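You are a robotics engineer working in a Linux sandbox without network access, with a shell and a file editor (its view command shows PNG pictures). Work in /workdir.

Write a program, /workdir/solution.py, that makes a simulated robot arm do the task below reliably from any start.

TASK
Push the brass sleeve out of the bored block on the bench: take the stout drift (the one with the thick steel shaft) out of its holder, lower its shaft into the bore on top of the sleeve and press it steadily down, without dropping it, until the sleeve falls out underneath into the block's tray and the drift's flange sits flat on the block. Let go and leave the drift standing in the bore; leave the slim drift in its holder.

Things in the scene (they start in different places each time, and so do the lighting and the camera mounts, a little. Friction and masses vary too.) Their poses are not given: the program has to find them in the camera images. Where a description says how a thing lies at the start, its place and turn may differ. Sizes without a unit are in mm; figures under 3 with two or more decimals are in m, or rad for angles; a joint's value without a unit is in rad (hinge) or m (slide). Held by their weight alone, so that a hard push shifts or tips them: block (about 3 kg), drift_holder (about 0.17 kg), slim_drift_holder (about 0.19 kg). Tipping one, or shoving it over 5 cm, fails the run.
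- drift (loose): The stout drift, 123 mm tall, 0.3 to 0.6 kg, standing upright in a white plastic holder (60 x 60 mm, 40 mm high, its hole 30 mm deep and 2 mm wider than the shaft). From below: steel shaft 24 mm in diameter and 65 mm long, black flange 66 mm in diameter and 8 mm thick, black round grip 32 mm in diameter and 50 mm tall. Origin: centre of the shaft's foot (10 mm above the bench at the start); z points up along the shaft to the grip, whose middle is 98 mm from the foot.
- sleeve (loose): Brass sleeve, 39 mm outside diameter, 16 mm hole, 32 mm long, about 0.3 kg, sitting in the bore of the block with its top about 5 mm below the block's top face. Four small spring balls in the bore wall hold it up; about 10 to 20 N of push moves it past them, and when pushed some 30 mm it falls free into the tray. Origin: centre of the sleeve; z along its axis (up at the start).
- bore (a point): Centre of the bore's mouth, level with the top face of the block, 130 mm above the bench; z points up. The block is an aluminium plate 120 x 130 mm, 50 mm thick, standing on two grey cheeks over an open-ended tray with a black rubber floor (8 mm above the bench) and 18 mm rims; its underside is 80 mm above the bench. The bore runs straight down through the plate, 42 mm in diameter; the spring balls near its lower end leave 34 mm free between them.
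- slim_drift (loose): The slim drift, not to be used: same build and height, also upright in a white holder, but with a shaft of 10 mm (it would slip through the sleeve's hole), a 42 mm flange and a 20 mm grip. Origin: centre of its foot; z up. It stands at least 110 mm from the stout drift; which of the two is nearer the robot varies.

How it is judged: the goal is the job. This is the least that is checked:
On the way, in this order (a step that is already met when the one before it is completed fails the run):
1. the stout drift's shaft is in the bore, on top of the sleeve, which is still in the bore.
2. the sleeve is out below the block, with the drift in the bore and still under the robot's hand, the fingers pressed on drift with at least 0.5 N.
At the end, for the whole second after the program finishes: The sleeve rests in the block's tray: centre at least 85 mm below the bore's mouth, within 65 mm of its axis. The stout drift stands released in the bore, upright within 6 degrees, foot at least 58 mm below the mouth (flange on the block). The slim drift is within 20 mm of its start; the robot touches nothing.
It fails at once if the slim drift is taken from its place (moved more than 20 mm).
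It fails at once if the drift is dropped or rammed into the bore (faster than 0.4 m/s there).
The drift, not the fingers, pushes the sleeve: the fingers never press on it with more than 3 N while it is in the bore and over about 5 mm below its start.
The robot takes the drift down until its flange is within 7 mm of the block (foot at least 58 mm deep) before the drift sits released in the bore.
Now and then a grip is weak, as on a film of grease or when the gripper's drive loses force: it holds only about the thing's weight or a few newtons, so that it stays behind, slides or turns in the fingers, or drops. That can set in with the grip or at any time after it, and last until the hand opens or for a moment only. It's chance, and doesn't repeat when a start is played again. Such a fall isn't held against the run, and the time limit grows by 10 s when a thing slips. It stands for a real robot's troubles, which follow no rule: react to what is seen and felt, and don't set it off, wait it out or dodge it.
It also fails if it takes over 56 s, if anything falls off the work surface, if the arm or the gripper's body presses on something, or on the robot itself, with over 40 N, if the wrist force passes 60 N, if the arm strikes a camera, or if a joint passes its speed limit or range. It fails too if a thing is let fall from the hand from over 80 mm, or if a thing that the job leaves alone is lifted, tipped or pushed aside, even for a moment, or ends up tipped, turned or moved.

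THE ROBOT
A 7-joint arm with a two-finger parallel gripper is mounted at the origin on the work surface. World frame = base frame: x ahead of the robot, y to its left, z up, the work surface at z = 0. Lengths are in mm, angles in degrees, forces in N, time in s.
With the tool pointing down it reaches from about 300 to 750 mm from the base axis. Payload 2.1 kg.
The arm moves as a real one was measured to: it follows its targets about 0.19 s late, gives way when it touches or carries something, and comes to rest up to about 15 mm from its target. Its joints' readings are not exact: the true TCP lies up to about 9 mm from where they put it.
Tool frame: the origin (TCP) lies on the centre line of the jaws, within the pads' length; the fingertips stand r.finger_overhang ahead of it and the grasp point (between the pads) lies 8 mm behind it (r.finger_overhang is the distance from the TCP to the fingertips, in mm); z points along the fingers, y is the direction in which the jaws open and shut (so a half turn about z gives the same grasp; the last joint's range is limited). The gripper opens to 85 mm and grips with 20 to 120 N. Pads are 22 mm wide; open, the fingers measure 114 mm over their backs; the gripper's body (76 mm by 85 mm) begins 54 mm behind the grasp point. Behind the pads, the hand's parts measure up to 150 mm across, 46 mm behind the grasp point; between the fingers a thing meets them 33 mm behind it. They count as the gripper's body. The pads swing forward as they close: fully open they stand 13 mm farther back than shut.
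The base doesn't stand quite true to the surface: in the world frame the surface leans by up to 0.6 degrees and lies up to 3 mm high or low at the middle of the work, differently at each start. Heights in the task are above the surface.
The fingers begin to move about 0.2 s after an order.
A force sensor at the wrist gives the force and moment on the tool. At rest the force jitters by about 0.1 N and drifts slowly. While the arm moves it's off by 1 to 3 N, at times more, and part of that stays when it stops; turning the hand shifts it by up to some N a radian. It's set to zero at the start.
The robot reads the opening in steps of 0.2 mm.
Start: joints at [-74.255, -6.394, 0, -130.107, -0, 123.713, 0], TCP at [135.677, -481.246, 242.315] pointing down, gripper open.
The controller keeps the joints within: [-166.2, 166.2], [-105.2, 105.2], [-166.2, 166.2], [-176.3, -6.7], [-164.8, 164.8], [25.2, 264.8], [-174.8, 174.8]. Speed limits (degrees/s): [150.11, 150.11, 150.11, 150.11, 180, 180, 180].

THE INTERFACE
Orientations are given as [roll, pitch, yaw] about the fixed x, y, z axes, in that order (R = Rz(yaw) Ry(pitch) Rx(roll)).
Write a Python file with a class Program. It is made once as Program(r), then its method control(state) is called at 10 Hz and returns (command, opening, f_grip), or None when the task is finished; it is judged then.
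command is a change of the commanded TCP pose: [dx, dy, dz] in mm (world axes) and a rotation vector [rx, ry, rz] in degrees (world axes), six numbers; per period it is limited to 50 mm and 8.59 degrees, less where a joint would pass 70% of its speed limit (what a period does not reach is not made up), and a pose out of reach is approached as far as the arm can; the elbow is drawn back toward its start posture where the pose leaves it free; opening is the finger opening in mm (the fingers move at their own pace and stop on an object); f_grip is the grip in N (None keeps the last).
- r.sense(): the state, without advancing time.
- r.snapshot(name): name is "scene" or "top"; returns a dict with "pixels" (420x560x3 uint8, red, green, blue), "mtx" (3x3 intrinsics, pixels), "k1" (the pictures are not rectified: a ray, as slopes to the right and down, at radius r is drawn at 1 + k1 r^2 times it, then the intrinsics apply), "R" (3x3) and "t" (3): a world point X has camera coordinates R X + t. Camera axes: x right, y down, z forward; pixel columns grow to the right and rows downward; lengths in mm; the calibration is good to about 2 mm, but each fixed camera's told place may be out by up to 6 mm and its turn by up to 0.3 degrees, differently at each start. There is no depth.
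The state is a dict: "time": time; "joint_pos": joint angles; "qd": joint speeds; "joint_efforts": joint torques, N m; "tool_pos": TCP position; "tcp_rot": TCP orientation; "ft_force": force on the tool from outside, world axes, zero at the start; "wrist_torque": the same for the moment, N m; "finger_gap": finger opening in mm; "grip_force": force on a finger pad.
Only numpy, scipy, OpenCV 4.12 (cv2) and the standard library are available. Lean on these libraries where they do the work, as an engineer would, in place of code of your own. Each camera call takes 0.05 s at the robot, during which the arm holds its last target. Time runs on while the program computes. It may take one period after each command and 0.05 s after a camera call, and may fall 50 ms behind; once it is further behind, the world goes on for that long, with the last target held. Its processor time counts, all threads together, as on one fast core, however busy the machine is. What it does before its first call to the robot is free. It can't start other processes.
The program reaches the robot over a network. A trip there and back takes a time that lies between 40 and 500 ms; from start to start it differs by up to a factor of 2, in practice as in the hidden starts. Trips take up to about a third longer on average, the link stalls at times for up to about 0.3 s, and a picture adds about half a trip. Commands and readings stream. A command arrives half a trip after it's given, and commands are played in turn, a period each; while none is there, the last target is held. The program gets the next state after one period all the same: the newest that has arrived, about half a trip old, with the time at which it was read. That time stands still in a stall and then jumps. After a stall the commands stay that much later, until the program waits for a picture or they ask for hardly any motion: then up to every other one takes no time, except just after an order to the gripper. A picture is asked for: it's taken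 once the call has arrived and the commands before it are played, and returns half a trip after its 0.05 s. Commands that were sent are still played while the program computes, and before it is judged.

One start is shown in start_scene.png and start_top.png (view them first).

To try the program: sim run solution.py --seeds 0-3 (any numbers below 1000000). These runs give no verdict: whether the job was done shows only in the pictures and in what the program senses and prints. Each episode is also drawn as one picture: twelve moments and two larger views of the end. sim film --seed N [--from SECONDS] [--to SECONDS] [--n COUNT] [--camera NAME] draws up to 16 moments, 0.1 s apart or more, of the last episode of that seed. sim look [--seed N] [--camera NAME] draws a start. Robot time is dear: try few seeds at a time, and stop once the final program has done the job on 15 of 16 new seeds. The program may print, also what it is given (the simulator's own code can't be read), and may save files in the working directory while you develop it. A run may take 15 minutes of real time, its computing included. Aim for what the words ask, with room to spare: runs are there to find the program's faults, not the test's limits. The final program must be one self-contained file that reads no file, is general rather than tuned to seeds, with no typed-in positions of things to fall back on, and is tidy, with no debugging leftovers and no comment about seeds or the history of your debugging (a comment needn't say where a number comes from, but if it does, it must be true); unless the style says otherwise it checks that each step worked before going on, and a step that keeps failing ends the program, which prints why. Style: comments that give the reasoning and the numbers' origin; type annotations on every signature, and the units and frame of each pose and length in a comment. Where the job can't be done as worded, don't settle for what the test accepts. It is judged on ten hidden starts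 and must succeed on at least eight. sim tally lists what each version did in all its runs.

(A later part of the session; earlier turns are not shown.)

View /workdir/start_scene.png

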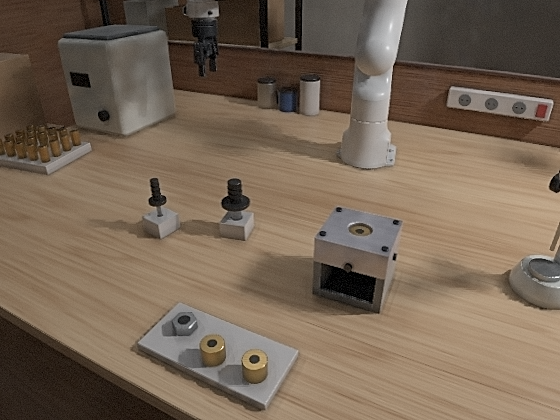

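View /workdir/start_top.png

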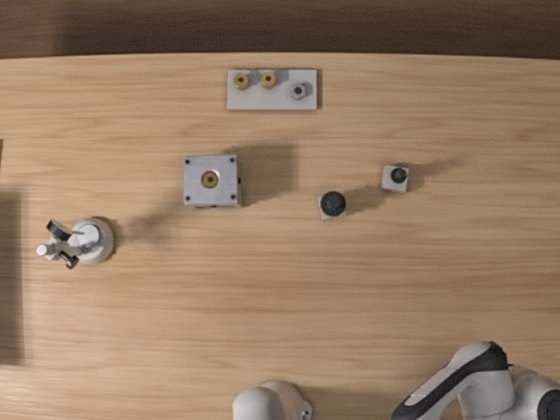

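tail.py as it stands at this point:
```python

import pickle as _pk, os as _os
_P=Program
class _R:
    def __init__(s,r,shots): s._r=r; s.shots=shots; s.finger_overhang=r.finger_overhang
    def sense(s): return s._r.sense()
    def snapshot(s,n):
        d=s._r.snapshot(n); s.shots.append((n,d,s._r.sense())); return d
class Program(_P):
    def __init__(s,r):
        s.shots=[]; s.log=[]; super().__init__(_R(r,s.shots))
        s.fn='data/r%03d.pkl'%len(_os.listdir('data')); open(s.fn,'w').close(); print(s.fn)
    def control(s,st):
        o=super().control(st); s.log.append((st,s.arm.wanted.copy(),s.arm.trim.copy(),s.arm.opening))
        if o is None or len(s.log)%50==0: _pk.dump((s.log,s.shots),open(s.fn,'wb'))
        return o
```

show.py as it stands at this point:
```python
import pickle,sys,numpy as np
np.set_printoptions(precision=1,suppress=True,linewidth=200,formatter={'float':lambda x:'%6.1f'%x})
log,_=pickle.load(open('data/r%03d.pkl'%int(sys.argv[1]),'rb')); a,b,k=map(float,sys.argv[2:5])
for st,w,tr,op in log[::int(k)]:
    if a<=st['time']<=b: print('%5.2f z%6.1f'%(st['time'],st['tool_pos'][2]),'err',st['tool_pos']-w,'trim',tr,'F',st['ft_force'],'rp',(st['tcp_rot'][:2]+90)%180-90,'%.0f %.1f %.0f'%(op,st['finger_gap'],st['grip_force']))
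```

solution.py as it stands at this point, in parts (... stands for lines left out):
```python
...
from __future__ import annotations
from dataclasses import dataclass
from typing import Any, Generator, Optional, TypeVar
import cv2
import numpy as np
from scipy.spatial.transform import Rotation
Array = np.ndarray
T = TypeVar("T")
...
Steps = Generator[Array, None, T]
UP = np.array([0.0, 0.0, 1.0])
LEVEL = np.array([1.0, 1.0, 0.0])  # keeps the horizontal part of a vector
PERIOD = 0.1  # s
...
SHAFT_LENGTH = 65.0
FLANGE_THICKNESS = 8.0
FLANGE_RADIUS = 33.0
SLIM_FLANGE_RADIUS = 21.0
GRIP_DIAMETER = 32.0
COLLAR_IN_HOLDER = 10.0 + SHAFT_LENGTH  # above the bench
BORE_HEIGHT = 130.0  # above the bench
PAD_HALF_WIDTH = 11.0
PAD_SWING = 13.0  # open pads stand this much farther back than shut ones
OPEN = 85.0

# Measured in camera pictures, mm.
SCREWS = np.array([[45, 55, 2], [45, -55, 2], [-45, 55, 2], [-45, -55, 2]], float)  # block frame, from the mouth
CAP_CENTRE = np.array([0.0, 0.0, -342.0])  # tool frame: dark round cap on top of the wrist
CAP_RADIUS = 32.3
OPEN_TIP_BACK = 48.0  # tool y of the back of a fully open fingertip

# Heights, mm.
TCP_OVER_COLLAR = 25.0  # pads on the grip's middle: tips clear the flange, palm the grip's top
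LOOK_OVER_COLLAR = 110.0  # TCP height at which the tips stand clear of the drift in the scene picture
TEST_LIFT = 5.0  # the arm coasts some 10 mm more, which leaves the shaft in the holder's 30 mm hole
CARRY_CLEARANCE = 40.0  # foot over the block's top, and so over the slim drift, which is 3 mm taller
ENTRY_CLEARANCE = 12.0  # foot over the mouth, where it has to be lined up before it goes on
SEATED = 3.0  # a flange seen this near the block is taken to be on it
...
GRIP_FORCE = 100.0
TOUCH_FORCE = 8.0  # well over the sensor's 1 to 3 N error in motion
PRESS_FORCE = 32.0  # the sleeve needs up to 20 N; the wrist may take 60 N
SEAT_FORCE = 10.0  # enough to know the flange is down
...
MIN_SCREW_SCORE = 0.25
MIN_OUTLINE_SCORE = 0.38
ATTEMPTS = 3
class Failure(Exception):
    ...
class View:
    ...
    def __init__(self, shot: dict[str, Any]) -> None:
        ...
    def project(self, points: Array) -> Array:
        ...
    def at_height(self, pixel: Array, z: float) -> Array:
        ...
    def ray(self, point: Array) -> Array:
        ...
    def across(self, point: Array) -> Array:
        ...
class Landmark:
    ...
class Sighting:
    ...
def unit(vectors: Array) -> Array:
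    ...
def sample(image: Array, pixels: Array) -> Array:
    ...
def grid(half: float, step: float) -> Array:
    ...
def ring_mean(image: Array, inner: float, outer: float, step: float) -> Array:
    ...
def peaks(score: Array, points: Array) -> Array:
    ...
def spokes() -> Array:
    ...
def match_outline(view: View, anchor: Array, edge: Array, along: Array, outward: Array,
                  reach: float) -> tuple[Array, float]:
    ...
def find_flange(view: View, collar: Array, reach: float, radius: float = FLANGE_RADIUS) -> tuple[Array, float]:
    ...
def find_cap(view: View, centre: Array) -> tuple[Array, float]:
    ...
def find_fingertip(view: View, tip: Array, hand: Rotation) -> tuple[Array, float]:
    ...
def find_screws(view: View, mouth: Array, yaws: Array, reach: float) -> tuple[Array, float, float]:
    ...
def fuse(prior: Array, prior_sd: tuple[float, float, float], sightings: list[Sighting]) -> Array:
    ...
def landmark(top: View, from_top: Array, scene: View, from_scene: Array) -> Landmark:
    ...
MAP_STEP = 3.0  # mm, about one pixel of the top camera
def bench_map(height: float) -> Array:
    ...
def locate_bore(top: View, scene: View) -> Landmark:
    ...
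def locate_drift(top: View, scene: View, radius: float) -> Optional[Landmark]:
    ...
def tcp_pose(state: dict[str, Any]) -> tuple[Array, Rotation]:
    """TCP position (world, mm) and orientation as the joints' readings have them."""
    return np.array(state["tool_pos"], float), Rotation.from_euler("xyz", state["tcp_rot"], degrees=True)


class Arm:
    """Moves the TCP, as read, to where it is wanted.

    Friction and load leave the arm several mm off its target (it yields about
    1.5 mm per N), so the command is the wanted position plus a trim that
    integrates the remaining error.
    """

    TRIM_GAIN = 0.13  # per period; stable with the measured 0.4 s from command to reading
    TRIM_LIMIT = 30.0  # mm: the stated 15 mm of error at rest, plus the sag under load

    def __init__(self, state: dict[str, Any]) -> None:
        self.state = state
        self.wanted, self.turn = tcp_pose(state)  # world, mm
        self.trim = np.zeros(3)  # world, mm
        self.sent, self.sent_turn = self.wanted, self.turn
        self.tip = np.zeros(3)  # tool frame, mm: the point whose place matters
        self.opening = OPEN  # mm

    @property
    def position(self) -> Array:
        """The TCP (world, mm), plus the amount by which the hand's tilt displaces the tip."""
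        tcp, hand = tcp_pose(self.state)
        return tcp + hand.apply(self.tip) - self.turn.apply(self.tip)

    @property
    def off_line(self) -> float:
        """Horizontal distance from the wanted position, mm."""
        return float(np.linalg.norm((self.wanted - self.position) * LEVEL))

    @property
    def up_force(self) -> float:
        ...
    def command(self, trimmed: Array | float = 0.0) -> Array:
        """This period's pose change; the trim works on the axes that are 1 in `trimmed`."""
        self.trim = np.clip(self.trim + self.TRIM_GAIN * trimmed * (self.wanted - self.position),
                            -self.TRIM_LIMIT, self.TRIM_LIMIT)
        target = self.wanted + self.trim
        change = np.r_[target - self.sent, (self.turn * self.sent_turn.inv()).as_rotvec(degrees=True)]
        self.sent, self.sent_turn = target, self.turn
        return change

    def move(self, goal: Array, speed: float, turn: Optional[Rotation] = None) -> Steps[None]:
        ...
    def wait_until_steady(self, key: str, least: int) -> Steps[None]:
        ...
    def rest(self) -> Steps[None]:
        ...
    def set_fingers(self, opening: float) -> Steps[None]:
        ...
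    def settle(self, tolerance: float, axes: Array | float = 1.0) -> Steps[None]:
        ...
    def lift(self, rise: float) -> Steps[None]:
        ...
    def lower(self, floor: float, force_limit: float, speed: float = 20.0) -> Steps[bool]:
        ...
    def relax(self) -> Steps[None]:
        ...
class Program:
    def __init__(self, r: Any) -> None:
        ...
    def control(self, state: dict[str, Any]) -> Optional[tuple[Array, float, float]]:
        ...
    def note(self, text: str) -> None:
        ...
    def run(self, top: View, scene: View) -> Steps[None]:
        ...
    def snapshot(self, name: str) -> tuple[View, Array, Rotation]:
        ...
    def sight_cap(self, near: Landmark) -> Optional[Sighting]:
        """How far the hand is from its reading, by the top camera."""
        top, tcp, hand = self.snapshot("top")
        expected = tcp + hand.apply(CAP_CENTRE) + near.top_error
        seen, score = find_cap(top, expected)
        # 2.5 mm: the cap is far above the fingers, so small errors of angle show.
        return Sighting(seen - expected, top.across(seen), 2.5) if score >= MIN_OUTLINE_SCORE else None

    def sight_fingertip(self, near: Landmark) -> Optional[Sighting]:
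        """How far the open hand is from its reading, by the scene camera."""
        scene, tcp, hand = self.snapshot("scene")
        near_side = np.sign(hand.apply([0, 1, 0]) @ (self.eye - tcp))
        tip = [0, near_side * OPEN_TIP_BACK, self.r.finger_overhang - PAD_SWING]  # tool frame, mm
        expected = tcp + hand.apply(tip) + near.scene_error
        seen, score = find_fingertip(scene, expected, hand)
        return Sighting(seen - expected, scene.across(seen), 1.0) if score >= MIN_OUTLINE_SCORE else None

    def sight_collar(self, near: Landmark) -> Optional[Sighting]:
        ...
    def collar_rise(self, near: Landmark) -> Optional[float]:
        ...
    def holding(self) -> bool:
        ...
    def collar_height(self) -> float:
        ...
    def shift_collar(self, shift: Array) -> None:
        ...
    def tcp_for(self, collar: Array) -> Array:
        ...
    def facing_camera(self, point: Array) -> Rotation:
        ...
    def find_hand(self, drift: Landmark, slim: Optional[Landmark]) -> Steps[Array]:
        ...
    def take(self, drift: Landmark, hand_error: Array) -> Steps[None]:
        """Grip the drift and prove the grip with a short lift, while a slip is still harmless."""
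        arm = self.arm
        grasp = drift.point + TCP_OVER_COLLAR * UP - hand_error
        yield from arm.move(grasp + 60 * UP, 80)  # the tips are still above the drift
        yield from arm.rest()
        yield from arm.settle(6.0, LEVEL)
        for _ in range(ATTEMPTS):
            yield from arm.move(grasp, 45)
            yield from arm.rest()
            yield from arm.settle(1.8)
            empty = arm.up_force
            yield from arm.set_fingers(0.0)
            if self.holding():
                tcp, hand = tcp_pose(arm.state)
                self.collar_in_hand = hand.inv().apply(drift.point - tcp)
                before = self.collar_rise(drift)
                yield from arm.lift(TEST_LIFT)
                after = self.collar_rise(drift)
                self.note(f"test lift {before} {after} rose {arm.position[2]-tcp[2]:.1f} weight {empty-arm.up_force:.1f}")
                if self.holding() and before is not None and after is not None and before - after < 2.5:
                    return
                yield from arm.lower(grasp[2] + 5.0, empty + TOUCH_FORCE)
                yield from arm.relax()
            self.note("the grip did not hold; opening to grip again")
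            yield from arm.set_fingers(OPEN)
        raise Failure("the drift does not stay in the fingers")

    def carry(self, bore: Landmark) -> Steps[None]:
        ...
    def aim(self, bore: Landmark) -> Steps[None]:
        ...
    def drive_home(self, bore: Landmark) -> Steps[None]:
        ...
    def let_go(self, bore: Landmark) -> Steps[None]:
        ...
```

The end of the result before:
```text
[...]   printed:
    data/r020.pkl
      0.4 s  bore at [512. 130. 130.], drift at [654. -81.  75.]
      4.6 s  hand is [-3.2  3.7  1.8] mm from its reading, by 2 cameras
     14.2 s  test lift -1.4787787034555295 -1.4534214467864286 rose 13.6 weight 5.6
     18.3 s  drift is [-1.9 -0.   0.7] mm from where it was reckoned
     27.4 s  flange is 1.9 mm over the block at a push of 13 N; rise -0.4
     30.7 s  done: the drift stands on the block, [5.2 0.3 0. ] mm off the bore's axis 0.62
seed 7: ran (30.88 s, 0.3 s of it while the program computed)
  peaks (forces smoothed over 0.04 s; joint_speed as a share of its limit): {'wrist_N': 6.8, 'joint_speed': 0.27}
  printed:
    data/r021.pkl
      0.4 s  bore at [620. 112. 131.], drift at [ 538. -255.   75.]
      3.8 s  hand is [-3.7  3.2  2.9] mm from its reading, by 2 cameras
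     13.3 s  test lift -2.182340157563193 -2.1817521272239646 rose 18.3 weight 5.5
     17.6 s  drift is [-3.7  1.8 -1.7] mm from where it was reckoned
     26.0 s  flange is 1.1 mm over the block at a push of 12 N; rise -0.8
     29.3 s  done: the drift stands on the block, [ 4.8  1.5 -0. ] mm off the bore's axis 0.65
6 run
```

```bash
cd /workdir; python3 show.py 20 4 28 2 | cut -c1-150; cat > t5.py <<'E'
import pickle,sys,glob
from solution import *
np.set_printoptions(precision=1,suppress=True,linewidth=200)
for f in sorted(glob.glob('data/r*.pkl'))[2:]:
    log,sh=pickle.load(open(f,'rb')); top,sc=View(sh[0][1]),View(sh[1][1]); d=locate_drift(top,sc,33.)
    v=View(sh[2][1]); tcp,h=tcp_pose(sh[2][2]); ns=np.sign(h.apply([0,1,0])@(v.eye-tcp)); e=tcp+h.apply([0,ns*48,-2])+d.scene_error
    s,q=find_fingertip(v,e,h); j=h.apply([0,ns,0]); w=np.cross(UP,j)
    t=View(sh[3][1]); tcp,h=tcp_pose(sh[3][2]); e2=tcp+h.apply(CAP_CENTRE)+d.top_error; s2,q2=find_cap(t,e2)
    print(f,'tip depth %.1f lat %.1f (%.2f) | cap depth %.1f lat %.1f (%.2f)'%((s-e)@j,(s-e)@w,q,(s2-e2)@j,(s2-e2)@w,q2),s2-e2)
E
python3 t5.py
```

```text
 4.20 z 181.7 err [  -1.9    0.1   -3.2] trim [   0.0    0.0    0.0] F [  -0.0    0.2    0.0] rp [   0.7   -0.5] 85 85.1 0
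 4.38 z 181.5 err [  -1.4   -1.8   -3.4] trim [   0.0    0.0    0.0] F [  -0.1    0.5    0.1] rp [   0.4   -0.8] 85 85.1 0
 4.60 z 180.9 err [  -1.5   -1.8   -0.1] trim [   0.0    0.0    0.0] F [  -0.4   -0.2    0.1] rp [   0.2   -1.0] 85 85.1 0
 5.38 z 180.2 err [  -3.0    1.0   18.2] trim [   0.0    0.0    0.0] F [  -0.4    0.1    0.1] rp [   0.1   -1.0] 85 85.1 0
 5.58 z 179.0 err [  -3.9    0.7   20.9] trim [   0.0    0.0    0.0] F [  -0.1   -0.2    1.1] rp [  -0.1   -1.0] 85 85.1 0
 5.78 z 166.3 err [  -6.9   -1.1    8.2] trim [   0.0    0.0    0.0] F [  -1.3   -0.1    0.5] rp [  -0.9   -0.3] 85 85.1 0
 5.98 z 155.4 err [  -7.5   -2.0   -2.7] trim [   0.0    0.0    0.0] F [  -0.2    0.4   -0.3] rp [  -1.2    0.1] 85 85.1 0
 6.18 z 154.9 err [  -7.0   -1.7   -3.1] trim [   0.9    0.2    0.0] F [  -0.5    0.1    0.3] rp [  -1.1    0.1] 85 85.1 0
 6.38 z 155.2 err [  -6.4   -1.5   -2.8] trim [   2.6    0.6    0.0] F [  -0.3    0.3    0.2] rp [  -1.1    0.1] 85 85.1 0
 6.58 z 155.4 err [  -6.0   -1.5   -2.7] trim [   4.2    1.0    0.0] F [  -0.4   -0.0   -0.1] rp [  -1.1    0.0] 85 85.1 0
 6.77 z 156.3 err [  -4.9   -1.1    1.2] trim [   5.6    1.3    0.0] F [  -0.1    0.2   -0.2] rp [  -1.0   -0.0] 85 85.1 0
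 6.97 z 157.3 err [  -3.6   -0.6   10.5] trim [   6.6    1.5    0.0] F [  -0.3    0.1    0.3] rp [  -0.9   -0.1] 85 85.1 0
 7.18 z 155.8 err [  -3.0   -0.2   21.0] trim [   7.4    1.6    0.0] F [  -0.0    0.0    0.2] rp [  -1.0   -0.1] 85 85.1 0
 7.39 z 148.5 err [  -2.3    0.1   27.1] trim [   8.0    1.5    0.0] F [  -0.3    0.6    0.7] rp [  -1.1    0.0] 85 85.1 0
 7.58 z 137.3 err [  -0.8    0.2   27.9] trim [   8.3    1.5    0.0] F [  -0.7   -0.8    0.4] rp [  -1.1    0.0] 85 85.1 0
 7.78 z 124.2 err [   0.6    0.2   23.1] trim [   8.3    1.4    0.0] F [  -0.1    0.1    0.3] rp [  -1.1    0.1] 85 85.1 0
 7.98 z 111.0 err [   1.7    0.1   12.9] trim [   7.9    1.4    0.0] F [  -0.4   -0.3   -0.2] rp [  -1.1    0.1] 85 85.1 0
 8.18 z 101.7 err [   2.3    0.1    3.7] trim [   7.9    1.4    0.0] F [  -0.2    0.0    0.1] rp [  -1.1    0.2] 85 85.1 0
 8.37 z  97.8 err [   2.6   -0.0   -0.2] trim [   7.9    1.4    0.0] F [  -0.4   -0.1    0.0] rp [  -1.1    0.2] 85 85.1 0
 8.58 z  97.5 err [   2.7   -0.0   -0.5] trim [   7.5    1.4    0.1] F [  -0.2    0.2    0.3] rp [  -1.0    0.2] 85 85.1 0
 8.79 z  97.5 err [   2.7   -0.0   -0.6] trim [   6.8    1.4    0.2] F [  -0.2    0.2    0.2] rp [  -1.0    0.2] 85 85.1 0
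 8.98 z  97.4 err [   2.7   -0.0   -0.6] trim [   6.1    1.4    0.4] F [  -0.3    0.2    0.2] rp [  -1.0    0.2] 85 85.1 0
 9.18 z  97.4 err [   2.7   -0.1   -0.7] trim [   5.4    1.4    0.6] F [  -0.2    0.0    0.2] rp [  -1.0    0.2] 85 85.1 0
 9.38 z  97.3 err [   2.7   -0.2   -0.7] trim [   4.7    1.5    0.7] F [  -0.2    0.0    0.0] rp [  -1.0    0.2] 85 85.1 0
 9.58 z  97.3 err [   2.7   -0.2   -0.8] trim [   4.0    1.5    0.9] F [  -0.2    0.1    0.2] rp [  -1.0    0.2] 85 85.1 0
 9.78 z  97.3 err [   2.7   -0.2   -0.8] trim [   3.3    1.6    1.1] F [  -0.1    0.2    0.2] rp [  -1.0    0.2] 85 85.1 0
 9.97 z  97.3 err [   2.7   -0.3   -0.8] trim [   2.5    1.6    1.4] F [  -0.2    0.1    0.2] rp [  -1.0    0.2] 85 85.1 0
10.18 z  97.2 err [   2.7   -0.3   -0.9] trim [   1.8    1.7    1.6] F [  -0.2    0.1    0.2] rp [  -1.0    0.2] 85 85.1 0
10.38 z  96.8 err [   2.5   -0.2   -1.3] trim [   1.2    1.8    1.9] F [  -0.4   -0.0   -0.0] rp [  -1.0    0.2] 85 85.1 0
10.48 z  96.6 err [   2.4   -0.2   -1.5] trim [   0.6    1.8    2.3] F [  -0.3    0.2    0.1] rp [  -1.0    0.2] 85 85.1 0
10.79 z  96.0 err [   2.0   -0.2   -2.1] trim [   0.0    1.9    2.8] F [  -0.3   -0.1    0.2] rp [  -1.0    0.2] 85 85.1 0
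10.98 z  95.8 err [   1.9   -0.2   -2.3] trim [  -0.5    1.9    3.3] F [  -0.5    0.1    0.2] rp [  -1.0    0.2] 85 85.1 0
11.18 z  95.6 err [   1.8   -0.2   -2.4] trim [  -0.5    1.9    3.3] F [  -0.3   -0.0    0.1] rp [  -1.0    0.2] 0 85.1 0
11.38 z  95.6 err [   1.7   -0.2   -2.5] trim [  -0.5    1.9    3.3] F [  -0.3   -0.0    0.2] rp [  -1.0    0.2] 0 85.1 0
11.58 z  95.6 err [   1.7   -0.2   -2.5] trim [  -0.5    1.9    3.3] F [  -0.2   -0.1    0.2] rp [  -1.0    0.2] 0 70.6 0
11.78 z  95.5 err [   1.7   -0.2   -2.5] trim [  -0.5    1.9    3.3] F [  -0.2    0.0    0.3] rp [  -1.0    0.2] 0 40.8 0
11.97 z  96.0 err [   1.4   -0.9   -2.1] trim [  -0.5    1.9    3.3] F [  -0.8   -0.2    0.6] rp [  -1.0    0.2] 0 30.2 99
12.52 z  96.0 err [   1.4   -0.9   -6.5] trim [  -0.9    2.2    3.3] F [  -0.8   -0.2    0.7] rp [  -1.0    0.1] 0 30.2 99
12.73 z  96.0 err [   1.5   -0.9  -10.8] trim [  -1.2    2.4    3.3] F [  -0.7   -0.2   -0.2] rp [  -1.0    0.1] 0 30.2 99
12.93 z  96.1 err [   1.5   -0.8  -15.1] trim [  -1.6    2.6    3.3] F [  -0.3   -0.2   -2.2] rp [  -1.0    0.1] 0 30.2 99
13.14 z  96.3 err [   1.4   -0.6  -19.4] trim [  -2.0    2.8    3.3] F [   0.0    0.1   -4.4] rp [  -1.0    0.1] 0 30.2 99
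13.32 z  96.6 err [   0.9    0.0  -23.5] trim [  -2.3    2.8    3.3] F [  -0.2   -0.5   -5.6] rp [  -1.0    0.1] 0 30.2 99
13.53 z  99.5 err [   1.4   -0.0  -25.0] trim [  -2.6    2.8    3.3] F [  -0.7    0.2   -5.9] rp [  -0.9   -0.0] 0 30.2 99
13.73 z 104.0 err [   1.9   -0.5  -20.5] trim [  -2.6    2.8    3.3] F [  -0.4   -0.2   -5.5] rp [  -0.7   -0.3] 0 30.2 99
13.93 z 108.0 err [   2.4   -0.3  -16.4] trim [  -2.6    2.8    3.3] F [  -0.7   -0.2   -5.6] rp [  -0.5   -0.4] 0 30.2 99
14.13 z 109.7 err [   2.3   -0.2  -14.8] trim [  -2.6    2.8    3.3] F [  -0.6   -0.0   -5.2] rp [  -0.5   -0.5] 0 30.2 99
14.59 z 109.6 err [   2.2   -0.1   -7.3] trim [  -3.1    2.9   18.2] F [  -0.3    0.1   -5.2] rp [  -0.5   -0.5] 0 30.2 99
14.59 z 109.6 err [   2.2   -0.1  -27.6] trim [  -3.7    2.9   18.2] F [  -0.3    0.1   -5.2] rp [  -0.5   -0.5] 0 30.2 99
15.00 z 110.7 err [   2.3   -0.2  -55.8] trim [  -4.3    2.9   18.2] F [  -0.6    0.0   -5.2] rp [  -0.4   -0.5] 0 30.2 99
15.19 z 116.0 err [   1.6   -0.0  -83.2] trim [  -4.8    3.0   18.2] F [   0.3    0.3   -6.5] rp [  -0.5   -0.5] 0 30.2 99
15.39 z 135.2 err [  -0.5    0.1  -93.3] trim [  -4.8    2.9   18.2] F [  -0.1    0.8   -6.3] rp [  -0.6   -0.4] 0 30.2 99
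15.59 z 167.1 err [  -1.8    0.0  -81.7] trim [  -4.4    2.9   18.2] F [   0.2    0.4   -5.9] rp [  -0.6   -0.5] 0 30.2 99
15.78 z 200.6 err [  -2.6   -0.1  -55.4] trim [  -3.8    2.9   18.2] F [  -0.5   -1.3   -5.1] rp [  -0.6   -0.6] 0 30.2 99
15.99 z 231.8 err [  -1.2   -3.1  -24.2] trim [  -3.4    3.0   18.2] F [  -0.3    0.6   -4.6] rp [  -0.6   -0.6] 0 30.2 99
16.19 z 251.3 err [  15.0  -26.3   -4.8] trim [  -3.4    3.0   18.2] F [  -0.4   -0.8   -4.3] rp [  -0.6   -0.6] 0 30.2 99
16.38 z 257.5 err [  43.7  -67.3    1.5] trim [  -3.4    3.0   18.2] F [  -0.2    0.1   -4.8] rp [  -0.6   -0.6] 0 30.2 99
16.58 z 257.3 err [  77.4 -113.3    1.3] trim [  -3.4    3.0   18.2] F [   0.8   -0.7   -5.5] rp [  -0.6   -0.5] 0 30.2 99
16.78 z 255.7 err [  99.0 -139.3   -0.4] trim [  -3.4    3.0   18.2] F [   1.2   -1.6   -6.3] rp [  -1.1    0.1] 0 30.2 99
16.98 z 257.6 err [  95.5 -128.4    1.5] trim [  -3.4    3.0   18.2] F [  -0.6   -1.6   -5.0] rp [  -2.0    0.5] 0 30.2 99
17.05 z 258.8 err [  92.9 -122.4    2.8] trim [  -3.4    3.0   18.2] F [  -1.0   -2.3   -5.5] rp [  -2.1    0.5] 0 30.2 99
17.38 z 262.1 err [  33.5  -38.1    6.0] trim [  -3.4    3.0   18.2] F [  -1.1    2.8   -5.9] rp [  -2.4    0.0] 0 30.2 99
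17.59 z 261.9 err [   6.1   -6.7    5.8] trim [  -3.4    3.0   18.2] F [  -0.3    1.0   -5.2] rp [  -2.5   -0.4] 0 30.2 99
17.77 z 261.5 err [  -3.8    1.3    5.4] trim [  -3.4    3.0   18.2] F [  -0.3    0.6   -5.0] rp [  -2.4   -0.6] 0 30.2 99
17.99 z 260.7 err [  -4.6    0.2    4.6] trim [  -3.4    3.0   18.2] F [  -0.1    0.2   -5.2] rp [  -2.3   -0.6] 0 30.2 99
18.20 z 260.5 err [  -4.3   -1.2    4.5] trim [  -3.4    3.0   18.2] F [  -0.1   -0.1   -5.1] rp [  -2.3   -0.6] 0 30.2 99
19.05 z 260.6 err [  -6.1   -1.1    7.3] trim [  -1.0    3.8   18.2] F [  -0.2    0.2   -5.2] rp [  -2.3   -0.6] 0 30.2 99
19.24 z 260.6 err [  -5.9   -1.2   10.2] trim [   1.4    4.6   18.2] F [  -0.3    0.0   -5.3] rp [  -2.3   -0.6] 0 30.2 99
19.45 z 260.8 err [  -4.9   -1.1   13.1] trim [   3.5    5.4   18.2] F [   0.0   -0.0   -4.9] rp [  -2.0   -0.6] 0 30.2 99
19.65 z 259.6 err [  -4.1   -0.6   14.8] trim [   5.3    6.0   18.2] F [  -0.1    0.3   -4.8] rp [  -1.9   -0.6] 0 30.2 99
19.84 z 256.6 err [  -2.9    0.2   14.6] trim [   6.7    6.4   18.2] F [   0.2    0.2   -5.4] rp [  -1.9   -0.5] 0 30.2 99
20.05 z 253.1 err [  -1.5    0.8   13.8] trim [   7.9    6.7   18.2] F [   0.0    0.6   -4.8] rp [  -1.9   -0.5] 0 30.2 99
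20.15 z 251.5 err [  -0.9    1.1   13.7] trim [   8.8    6.8   18.2] F [  -0.1    0.4   -4.8] rp [  -1.9   -0.5] 0 30.2 99
20.45 z 247.4 err [   0.7    1.6   12.4] trim [   9.3    6.8   18.2] F [   0.1    0.4   -4.9] rp [  -1.9   -0.4] 0 30.2 99
20.65 z 245.9 err [   1.3    1.8   13.6] trim [   9.7    6.7   18.2] F [  -0.2    0.1   -5.2] rp [  -1.9   -0.4] 0 30.2 99
20.83 z 244.7 err [   1.9    1.8   15.3] trim [   9.9    6.6   18.2] F [  -0.2   -0.0   -4.7] rp [  -1.9   -0.4] 0 30.2 99
21.05 z 242.4 err [   2.9    2.0   15.7] trim [   9.9    6.5   18.2] F [  -0.3   -0.3   -5.1] rp [  -1.9   -0.4] 0 30.2 99
21.26 z 239.5 err [   3.9    2.1   15.7] trim [   9.7    6.3   18.2] F [  -0.2    0.6   -5.3] rp [  -1.9   -0.3] 0 30.2 99
21.45 z 237.0 err [   4.5    2.2   15.9] trim [   9.2    6.1   18.2] F [   0.0    0.3   -4.7] rp [  -1.9   -0.3] 0 30.2 99
21.66 z 234.1 err [   4.5    2.1   15.8] trim [   8.7    5.9   18.2] F [  -0.3    0.2   -4.9] rp [  -1.9   -0.3] 0 30.2 99
21.85 z 231.4 err [   4.1    2.0   16.0] trim [   8.3    5.7   18.2] F [  -0.0    0.3   -4.6] rp [  -1.9   -0.3] 0 30.2 99
22.05 z 228.7 err [   3.6    1.8   16.0] trim [   8.0    5.6   18.2] F [  -0.0    0.1   -5.1] rp [  -1.9   -0.3] 0 30.2 99
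22.24 z 226.0 err [   3.2    1.6   16.7] trim [   7.8    5.5   18.2] F [  -0.3    0.2   -4.9] rp [  -1.9   -0.3] 0 30.2 99
22.45 z 223.1 err [   2.7    1.4   17.9] trim [   7.8    5.5   18.2] F [  -0.3    0.3   -5.3] rp [  -1.9   -0.3] 0 30.2 99
22.65 z 220.3 err [   2.4    1.3   19.0] trim [   7.8    5.5   18.2] F [  -0.4    0.6   -5.3] rp [  -1.9   -0.3] 0 30.2 99
22.85 z 216.7 err [   2.3    1.3   19.5] trim [   7.9    5.5   18.2] F [   0.0    0.3   -5.3] rp [  -1.9   -0.3] 0 30.2 99
23.05 z 212.6 err [   2.2    1.3   19.3] trim [   8.0    5.5   18.2] F [  -0.4    0.1   -4.9] rp [  -1.9   -0.3] 0 30.2 99
23.25 z 211.6 err [   2.8    1.5   22.4] trim [   8.0    5.5   18.2] F [  -0.6   -0.1   -1.9] rp [  -1.8   -0.3] 0 30.2 99
23.45 z 211.4 err [   3.2    1.6   26.1] trim [   7.8    5.4   18.2] F [  -1.2   -0.2    0.4] rp [  -1.6   -0.3] 0 30.2 99
23.64 z 211.1 err [   3.7    1.7   29.9] trim [   7.4    5.3   18.2] F [  -1.4   -0.2    3.0] rp [  -1.5   -0.3] 0 30.2 99
23.84 z 210.7 err [   4.2    1.8   33.5] trim [   6.8    5.1   18.2] F [  -1.8    0.2    4.4] rp [  -1.3   -0.3] 0 30.2 100
24.05 z 209.3 err [   4.5    2.1   36.1] trim [   6.1    4.8   18.2] F [  -0.5   -0.1    3.0] rp [  -1.1   -0.3] 0 30.2 100
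24.24 z 199.3 err [   3.2    1.6   30.0] trim [   5.5    4.6   18.2] F [   0.1   -0.0   -3.3] rp [  -1.2   -0.3] 0 30.2 99
24.44 z 187.0 err [   2.3    1.2   21.8] trim [   5.4    4.6   18.2] F [  -0.0    0.5   -4.7] rp [  -1.6   -0.3] 0 30.2 99
24.65 z 181.4 err [   1.4    1.0   20.1] trim [   5.6    4.6   18.2] F [   0.0    0.6   -4.4] rp [  -1.7   -0.2] 0 30.2 99
24.85 z 178.1 err [   0.6    0.8   20.8] trim [   6.0    4.7   18.2] F [  -0.1    0.3   -4.6] rp [  -1.7   -0.2] 0 30.2 99
25.05 z 173.8 err [   0.0    0.6   20.5] trim [   6.6    4.8   18.2] F [   0.2    0.4   -5.3] rp [  -1.8   -0.2] 0 30.0 100
25.24 z 169.1 err [  -0.3    0.5   19.9] trim [   7.3    5.0   18.2] F [  -0.2    0.3   -5.2] rp [  -1.8   -0.2] 0 30.0 100
25.45 z 164.8 err [   0.1    0.7   19.6] trim [   8.0    5.1   18.2] F [  -0.0    0.5   -4.8] rp [  -1.9   -0.2] 0 30.0 100
25.64 z 161.2 err [   0.7    0.9   19.9] trim [   8.5    5.2   18.2] F [  -0.3    0.2   -5.4] rp [  -1.8   -0.2] 0 30.0 100
25.85 z 157.1 err [   1.4    1.0   19.8] trim [   8.9    5.2   18.2] F [   0.2    0.0   -5.0] rp [  -1.8   -0.2] 0 30.0 100
26.01 z 153.9 err [   2.0    1.2   20.6] trim [   9.1    5.2   18.2] F [  -0.3   -0.0   -5.0] rp [  -1.8   -0.2] 0 30.0 100
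26.25 z 153.4 err [   3.5    1.5   23.7] trim [   8.8    5.1   18.2] F [  -0.4   -0.1   -1.5] rp [  -1.5   -0.2] 0 30.0 100
26.46 z 153.2 err [   4.7    1.7   26.0] trim [   8.2    4.9   18.2] F [  -1.1   -0.2    0.6] rp [  -1.3   -0.2] 0 30.0 100
26.66 z 153.0 err [   5.7    1.9   27.4] trim [   7.1    4.6   18.2] F [  -1.5   -0.2    2.6] rp [  -1.0   -0.2] 0 30.0 100
26.82 z 152.9 err [   6.2    2.0   28.9] trim [   5.9    4.3   18.2] F [  -1.6   -0.3    4.4] rp [  -0.9   -0.2] 0 30.0 101
27.05 z 152.7 err [   6.8    2.1   28.8] trim [   5.9    4.3   18.2] F [  -1.9   -0.4    6.1] rp [  -0.7   -0.2] 0 30.0 101
27.24 z 152.6 err [   7.1    2.1   28.6] trim [   5.9    4.3   18.2] F [  -2.4   -0.7    7.7] rp [  -0.6   -0.2] 0 30.0 101
27.69 z 152.6 err [   7.4    2.1    5.2] trim [   4.1    3.9    0.0] F [  -2.3   -0.6    7.8] rp [  -0.5   -0.3] 0 30.0 101
27.91 z 152.6 err [   7.4    2.1   -0.0] trim [   2.4    3.6    0.0] F [  -2.3   -0.6    7.9] rp [  -0.5   -0.3] 0 30.0 101
data/r016.pkl tip depth -8.1 lat 5.0 (0.82) | cap depth 1.2 lat 0.3 (0.80) [0.7 1.1 0. ]
data/r017.pkl tip depth 2.8 lat 5.1 (0.86) | cap depth 8.4 lat 1.9 (0.84) [5.6 6.6 0. ]
data/r018.pkl tip depth -7.1 lat 3.4 (0.83) | cap depth 1.9 lat -1.0 (0.83) [2.  0.7 0. ]
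data/r019.pkl tip depth -3.1 lat 7.0 (0.77) | cap depth -2.8 lat 3.9 (0.82) [-4.6  1.3  0. ]
data/r020.pkl tip depth -3.5 lat 5.4 (0.84) | cap depth 0.2 lat 1.8 (0.75) [-0.9  1.5  0. ]
data/r021.pkl tip depth -7.8 lat 5.2 (0.82) | cap depth -0.3 lat 4.0 (0.83) [-2.9  2.8  0. ]
```

```bash
cd /workdir; cat > t6.py <<'E'
import pickle,sys,glob
from solution import *
import solution as S
np.set_printoptions(precision=1,suppress=True,linewidth=200)
A=[];B=[];Z=[]
for f in sorted(glob.glob('data/r*.pkl'))[2:]:
    log,sh=pickle.load(open(f,'rb'))
    if len(sh)!=10: continue
    top,sc=View(sh[0][1]),View(sh[1][1]); d=locate_drift(top,sc,33.); b=locate_bore(top,sc)
    def g(i): return (View(sh[i][1]),*tcp_pose(sh[i][2]))
    v,tcp,h=g(2); ns=np.sign(h.apply([0,1,0])@(v.eye-tcp)); e=tcp+h.apply([0,ns*48,-2])+d.scene_error
    s,q=find_fingertip(v,e,h); j=h.apply([0,ns,0])*LEVEL; w=np.cross(UP,j); tip=s-e; ray=v.ray(s)
    v,tcp,h=g(4); s,_=find_flange(v,d.point+d.scene_error,8); held=v.at_height(v.project(s),d.point[2]+d.scene_error[2])-d.scene_error
    true_j=(held-tcp-h.apply([0,0,25]))@j; err=true_j*j+(tip@w)*w
    z=(true_j-tip@j)/(ray@j)*ray[2]
    inhand=(held-tcp-h.apply([0,0,25])-err)@w
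    def cap(i,L,err,tag):
        v,tcp,h=g(i); e=tcp+h.apply(CAP_CENTRE)+L.top_error; s,q=find_cap(v,e); r=(s-e-err)[:2]
        rad=unit(tcp*LEVEL)[:2]; tan=np.array([-rad[1],rad[0]]); par=-(v.ray(e)/v.ray(e)[2])[:2]
        A.append(np.c_[rad,tan,par]); B.append(r); print('   ',tag,'cap resid',r,'rad %.1f tan %.1f'%(r@rad,r@tan),par*10)
    print(f,'true depth %.1f z by tip %.1f inhand lat %.1f push %.1f'%(true_j,z,inhand,(held-d.point)@j)); Z.append(z)
    cap(3,d,err,'drift')
    v,tcp,h=g(8); s,_=find_flange(v,b.point+b.scene_error,10); held=s-b.scene_error
    w2=np.cross(UP,h.apply([0,ns,0])); e2=held-tcp-h.apply([0,0,25])-inhand*w2
    cap(7,b,e2,'bore')
x,res,*_=np.linalg.lstsq(np.vstack(A),np.concatenate(B),rcond=None); print(x,np.sqrt(res/len(B)/2),np.mean(Z),np.std(Z))
E
python3 t6.py
```

```text
data/r016.pkl true depth 4.0 z by tip 6.0 inhand lat 0.8 push 3.6
    drift cap resid [ 1.  -5.3] rad 2.7 tan -4.7 [ 2.2 -1.8]
    bore cap resid [ 5.3 -5.6] rad 4.1 tan -6.6 [3.  1.9]
data/r017.pkl true depth 10.7 z by tip 3.7 inhand lat 0.7 push 2.9
    drift cap resid [ 0.1 -4. ] rad 1.3 tan -3.8 [ 1.5 -1.5]
    bore cap resid [ 4.1 -0.9] rad 3.6 tan -2.3 [0.8 2. ]
data/r018.pkl true depth 5.3 z by tip 6.2 inhand lat -0.0 push 3.4
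    drift cap resid [ 0.7 -5.5] rad 2.7 tan -4.9 [ 2.7 -2.1]
    bore cap resid [ 4.3 -1.3] rad 4.3 tan -1.5 [1.8 0.6]
data/r019.pkl true depth -1.8 z by tip 0.6 inhand lat 0.3 push 0.6
    drift cap resid [ 1.1 -3.1] rad 2.0 tan -2.6 [ 1.5 -1.2]
    bore cap resid [ 2.8 -2.2] rad 2.1 tan -2.8 [1.2 1.8]
data/r020.pkl true depth 1.6 z by tip 3.0 inhand lat 0.6 push 2.1
    drift cap resid [ 1.  -3.8] rad 1.5 tan -3.6 [ 2.4 -0.3]
    bore cap resid [ 2.9 -1.6] rad 2.5 tan -2.3 [1.2 2. ]
data/r021.pkl true depth 4.5 z by tip 5.2 inhand lat 0.9 push 4.1
    drift cap resid [-2.8 -4. ] rad -0.8 tan -4.8 [ 1.8 -2.1]
    bore cap resid [ 1.7 -4.2] rad 0.9 tan -4.5 [2.9 1.8]
[ 1.8 -3.7  2.1] [1.4] 4.119415712665244 1.9562786429246188
```

```bash
cd /workdir; cat > edit.py <<'E'
s=open('solution.py').read()
def rep(a,b):
    global s
    assert s.count(a)==1,a
    s=s.replace(a,b)
rep('''CAP_CENTRE = np.array([0.0, 0.0, -342.0])  # tool frame: dark round cap on top of the wrist
CAP_RADIUS = 32.3
OPEN_TIP_BACK = 48.0  # tool y of the back of a fully open fingertip
''','''CAP_RADIUS = 32.3  # the dark round cap on top of the wrist
CAP_BEHIND_TCP = 343.0  # along the tool's axis
CAP_OUTWARD, CAP_LEFTWARD = 1.8, -3.7  # off that axis, as seen from the robot's base
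OPEN_TIP = np.array([0.0, 48.0, -5.0])  # tool frame: middle of the outer edge of a fully open fingertip
''')
rep('''PAD_SWING = 13.0  # open pads stand this much farther back than shut ones
''','')
rep('''        expected = tcp + hand.apply(CAP_CENTRE) + near.top_error
''','''        outward = unit(tcp * LEVEL)
        off_axis = CAP_OUTWARD * outward + CAP_LEFTWARD * np.cross(UP, outward)
        expected = tcp + hand.apply([0, 0, -CAP_BEHIND_TCP]) + off_axis + near.top_error
''')
rep('''        tip = [0, near_side * OPEN_TIP_BACK, self.r.finger_overhang - PAD_SWING]  # tool frame, mm
        expected = tcp + hand.apply(tip) + near.scene_error
''','''        expected = tcp + hand.apply(OPEN_TIP * [1, near_side, 1]) + near.scene_error
''')
rep('''        yield from arm.rest()
        yield from arm.settle(6.0, LEVEL)
''','')
rep('''plus the sag under load
''','''plus the sag under load
    TILT_GAIN = 0.06  # per period; slower, because tilting also displaces the TCP
    TILT_LIMIT = 3.0  # degrees; the drift's weight tilts the hand by about 2
''')
rep('''        self.sent, self.sent_turn = self.wanted, self.turn
''','''        self.tilt_trim = np.zeros(3)  # rotation vector, world, degrees
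        self.sent, self.sent_turn = self.wanted, self.turn
''')
rep('''        target = self.wanted + self.trim
        change = np.r_[target - self.sent, (self.turn * self.sent_turn.inv()).as_rotvec(degrees=True)]
        self.sent, self.sent_turn = target, self.turn
''','''        tilt = (self.turn * tcp_pose(self.state)[1].inv()).as_rotvec(degrees=True) * LEVEL
        self.tilt_trim = np.clip(self.tilt_trim + self.TILT_GAIN * trimmed * tilt, -self.TILT_LIMIT, self.TILT_LIMIT)
        target = self.wanted + self.trim
        turn = Rotation.from_rotvec(self.tilt_trim, degrees=True) * self.turn
        change = np.r_[target - self.sent, (turn * self.sent_turn.inv()).as_rotvec(degrees=True)]
        self.sent, self.sent_turn = target, turn
''')
rep('''    @property
    def off_line(self) -> float:
        """Horizontal distance from the wanted position, mm."""
        return float(np.linalg.norm((self.wanted - self.position) * LEVEL))

''','')
open('solution.py','w').write(s)
E
python3 edit.py
sed -i 's/s.arm.opening))/s.arm.opening,s.arm.position))/' tail.py; sed -i "s/for st,w,tr,op in/for st,w,tr,op,pos in/; s/st\['tool_pos'\]-w/pos-w/" show.py
cat solution.py tail.py > dev.py; sim run dev.py --seeds 8-15 | grep -v drawn
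```

```text
seed 8: ran (27.18 s, 0.29 s of it while the program computed)
  peaks (forces smoothed over 0.04 s; joint_speed as a share of its limit): {'wrist_N': 7.45, 'joint_speed': 0.26}
  printed:
    data/r023.pkl
      0.4 s  bore at [416.  97. 129.], drift at [ 545. -163.   74.]
      4.0 s  hand is [ 0.9  4.5 -0.4] mm from its reading, by 2 cameras
     10.0 s  test lift 0.057640511816683004 0.31744911995692976 rose 12.9 weight 4.2
     13.9 s  drift is [-2.8  1.  -0.2] mm from where it was reckoned
     22.2 s  flange is 0.1 mm over the block at a push of 7 N; rise -0.7
     25.6 s  done: the drift stands on the block, [ 2.7 -1.1  0. ] mm off the bore's axis 0.54
seed 9: ran (29.52 s, 0.11 s of it while the program computed)
  peaks (forces smoothed over 0.04 s; joint_speed as a share of its limit): {'wrist_N': 7.71, 'joint_speed': 0.26}
  printed:
    data/r025.pkl
      0.3 s  bore at [678.  97. 130.], drift at [ 679. -209.   75.]
      4.2 s  hand is [1.7 9.7 1.7] mm from its reading, by 2 cameras
     12.0 s  test lift -1.4439452488218134 -1.4656385410440242 rose 13.3 weight 4.5
     15.8 s  drift is [-3.3  2.6  1.6] mm from where it was reckoned
     24.7 s  flange is 2.0 mm over the block at a push of 12 N; rise 1.5
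     27.9 s  done: the drift stands on the block, [ 0.2 -1.8  0. ] mm off the bore's axis 0.70
seed 10: ran (27.02 s, 0.11 s of it while the program computed)
  peaks (forces smoothed over 0.04 s; joint_speed as a share of its limit): {'wrist_N': 7.4, 'joint_speed': 0.25}
  printed:
    data/r024.pkl
      0.3 s  bore at [535.  58. 130.], drift at [ 388. -219.   75.]
      2.7 s  hand is [-0.2  6.8 -0.6] mm from its reading, by 2 cameras
      8.7 s  test lift 0.3885322973624106 0.38316982369145863 rose 13.3 weight 4.4
     12.8 s  drift is [-3.5  1.1  1.2] mm from where it was reckoned
     22.3 s  flange is 0.7 mm over the block at a push of 12 N; rise -0.3
     25.5 s  done: the drift stands on the block, [ 1.8 -1.1  0. ] mm off the bore's axis 0.47
seed 11: ran (29.81 s, 0.17 s of it while the program computed)
  peaks (forces smoothed over 0.04 s; joint_speed as a share of its limit): {'wrist_N': 8.06, 'joint_speed': 0.29}
  printed:
    data/r022.pkl
      0.3 s  bore at [422. 220. 129.], drift at [ 524. -179.   75.]
      3.5 s  hand is [-3.4  4.7  1.5] mm from its reading, by 2 cameras
     11.7 s  test lift 0.6310399571530275 0.29682063096607236 rose 13.0 weight 5.5
     16.1 s  drift is [-5.8 -3.7  2.5] mm from where it was reckoned
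     24.9 s  flange is 1.2 mm over the block at a push of 13 N; rise 0.1
     28.2 s  done: the drift stands on the block, [1.6 0.2 0. ] mm off the bore's axis 0.51
seed 12: ran (28.19 s, 0.14 s of it while the program computed)
  peaks (forces smoothed over 0.04 s; joint_speed as a share of its limit): {'wrist_N': 7.04, 'joint_speed': 0.28}
  printed:
    data/r027.pkl
      0.4 s  bore at [515. 119. 130.], drift at [ 420. -265.   75.]
      3.1 s  hand is [ 1.   8.1 -1.2] mm from its reading, by 2 cameras
     10.0 s  test lift -0.7062144143226124 -1.0791301279529846 rose 15.6 weight 5.6
     14.4 s  drift is [-5.6  2.4  0.1] mm from where it was reckoned
     23.2 s  flange is -0.1 mm over the block at a push of 12 N; rise 0.8
     26.6 s  done: the drift stands on the block, [ 3.4 -0.2  0. ] mm off the bore's axis 0.72
seed 13: ran (29.03 s, 0.23 s of it while the program computed)
  peaks (forces smoothed over 0.04 s; joint_speed as a share of its limit): {'wrist_N': 8.67, 'joint_speed': 0.26}
  printed:
    data/r026.pkl
      0.4 s  bore at [673. 192. 131.], drift at [546. -78.  76.]
      4.2 s  hand is [ 0.4  8.7 -0.4] mm from its reading, by 2 cameras
     10.4 s  test lift -0.9280161166253199 -1.5795284917417436 rose 15.2 weight 4.7
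     14.5 s  drift is [-3.5  2.4 -0.1] mm from where it was reckoned
     24.0 s  flange is 1.3 mm over the block at a push of 12 N; rise 0.9
     27.4 s  done: the drift stands on the block, [1.4 0.3 0. ] mm off the bore's axis 0.71
seed 14: ran (30.13 s, 0.15 s of it while the program computed)
  peaks (forces smoothed over 0.04 s; joint_speed as a share of its limit): {'wrist_N': 8.91, 'joint_speed': 0.3}
  printed:
    data/r028.pkl
      0.4 s  bore at [500. 210. 129.], drift at [ 509. -157.   75.]
      3.5 s  hand is [-1.   9.1 -0.1] mm from its reading, by 2 cameras
     11.7 s  test lift -8.025975635189475e-14 -0.3418255020687773 rose 12.9 weight 5.3
     16.0 s  drift is [-7.2 -0.3  3.2] mm from where it was reckoned
     25.2 s  flange is 2.6 mm over the block at a push of 14 N; rise 0.6
     28.6 s  done: the drift stands on the block, [-1.3  0.4  0. ] mm off the bore's axis 0.52
seed 15: ran (29.74 s, 0.2 s of it while the program computed)
  peaks (forces smoothed over 0.04 s; joint_speed as a share of its limit): {'wrist_N': 8.29, 'joint_speed': 0.29}
  printed:
    data/r029.pkl
      0.4 s  bore at [487. 194. 130.], drift at [478. -28.  74.]
      4.0 s  hand is [-0.5  8.7  0.6] mm from its reading, by 2 cameras
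     10.7 s  test lift -0.3324880617462967 -0.6264194217771856 rose 18.0 weight 4.7
     14.2 s  drift is [-2.6 -0.9 -1.2] mm from where it was reckoned
     24.6 s  flange is 1.2 mm over the block at a push of 12 N; rise 0.9
     28.1 s  done: the drift stands on the block, [0.7 0.7 0. ] mm off the bore's axis 0.56
8 run
```

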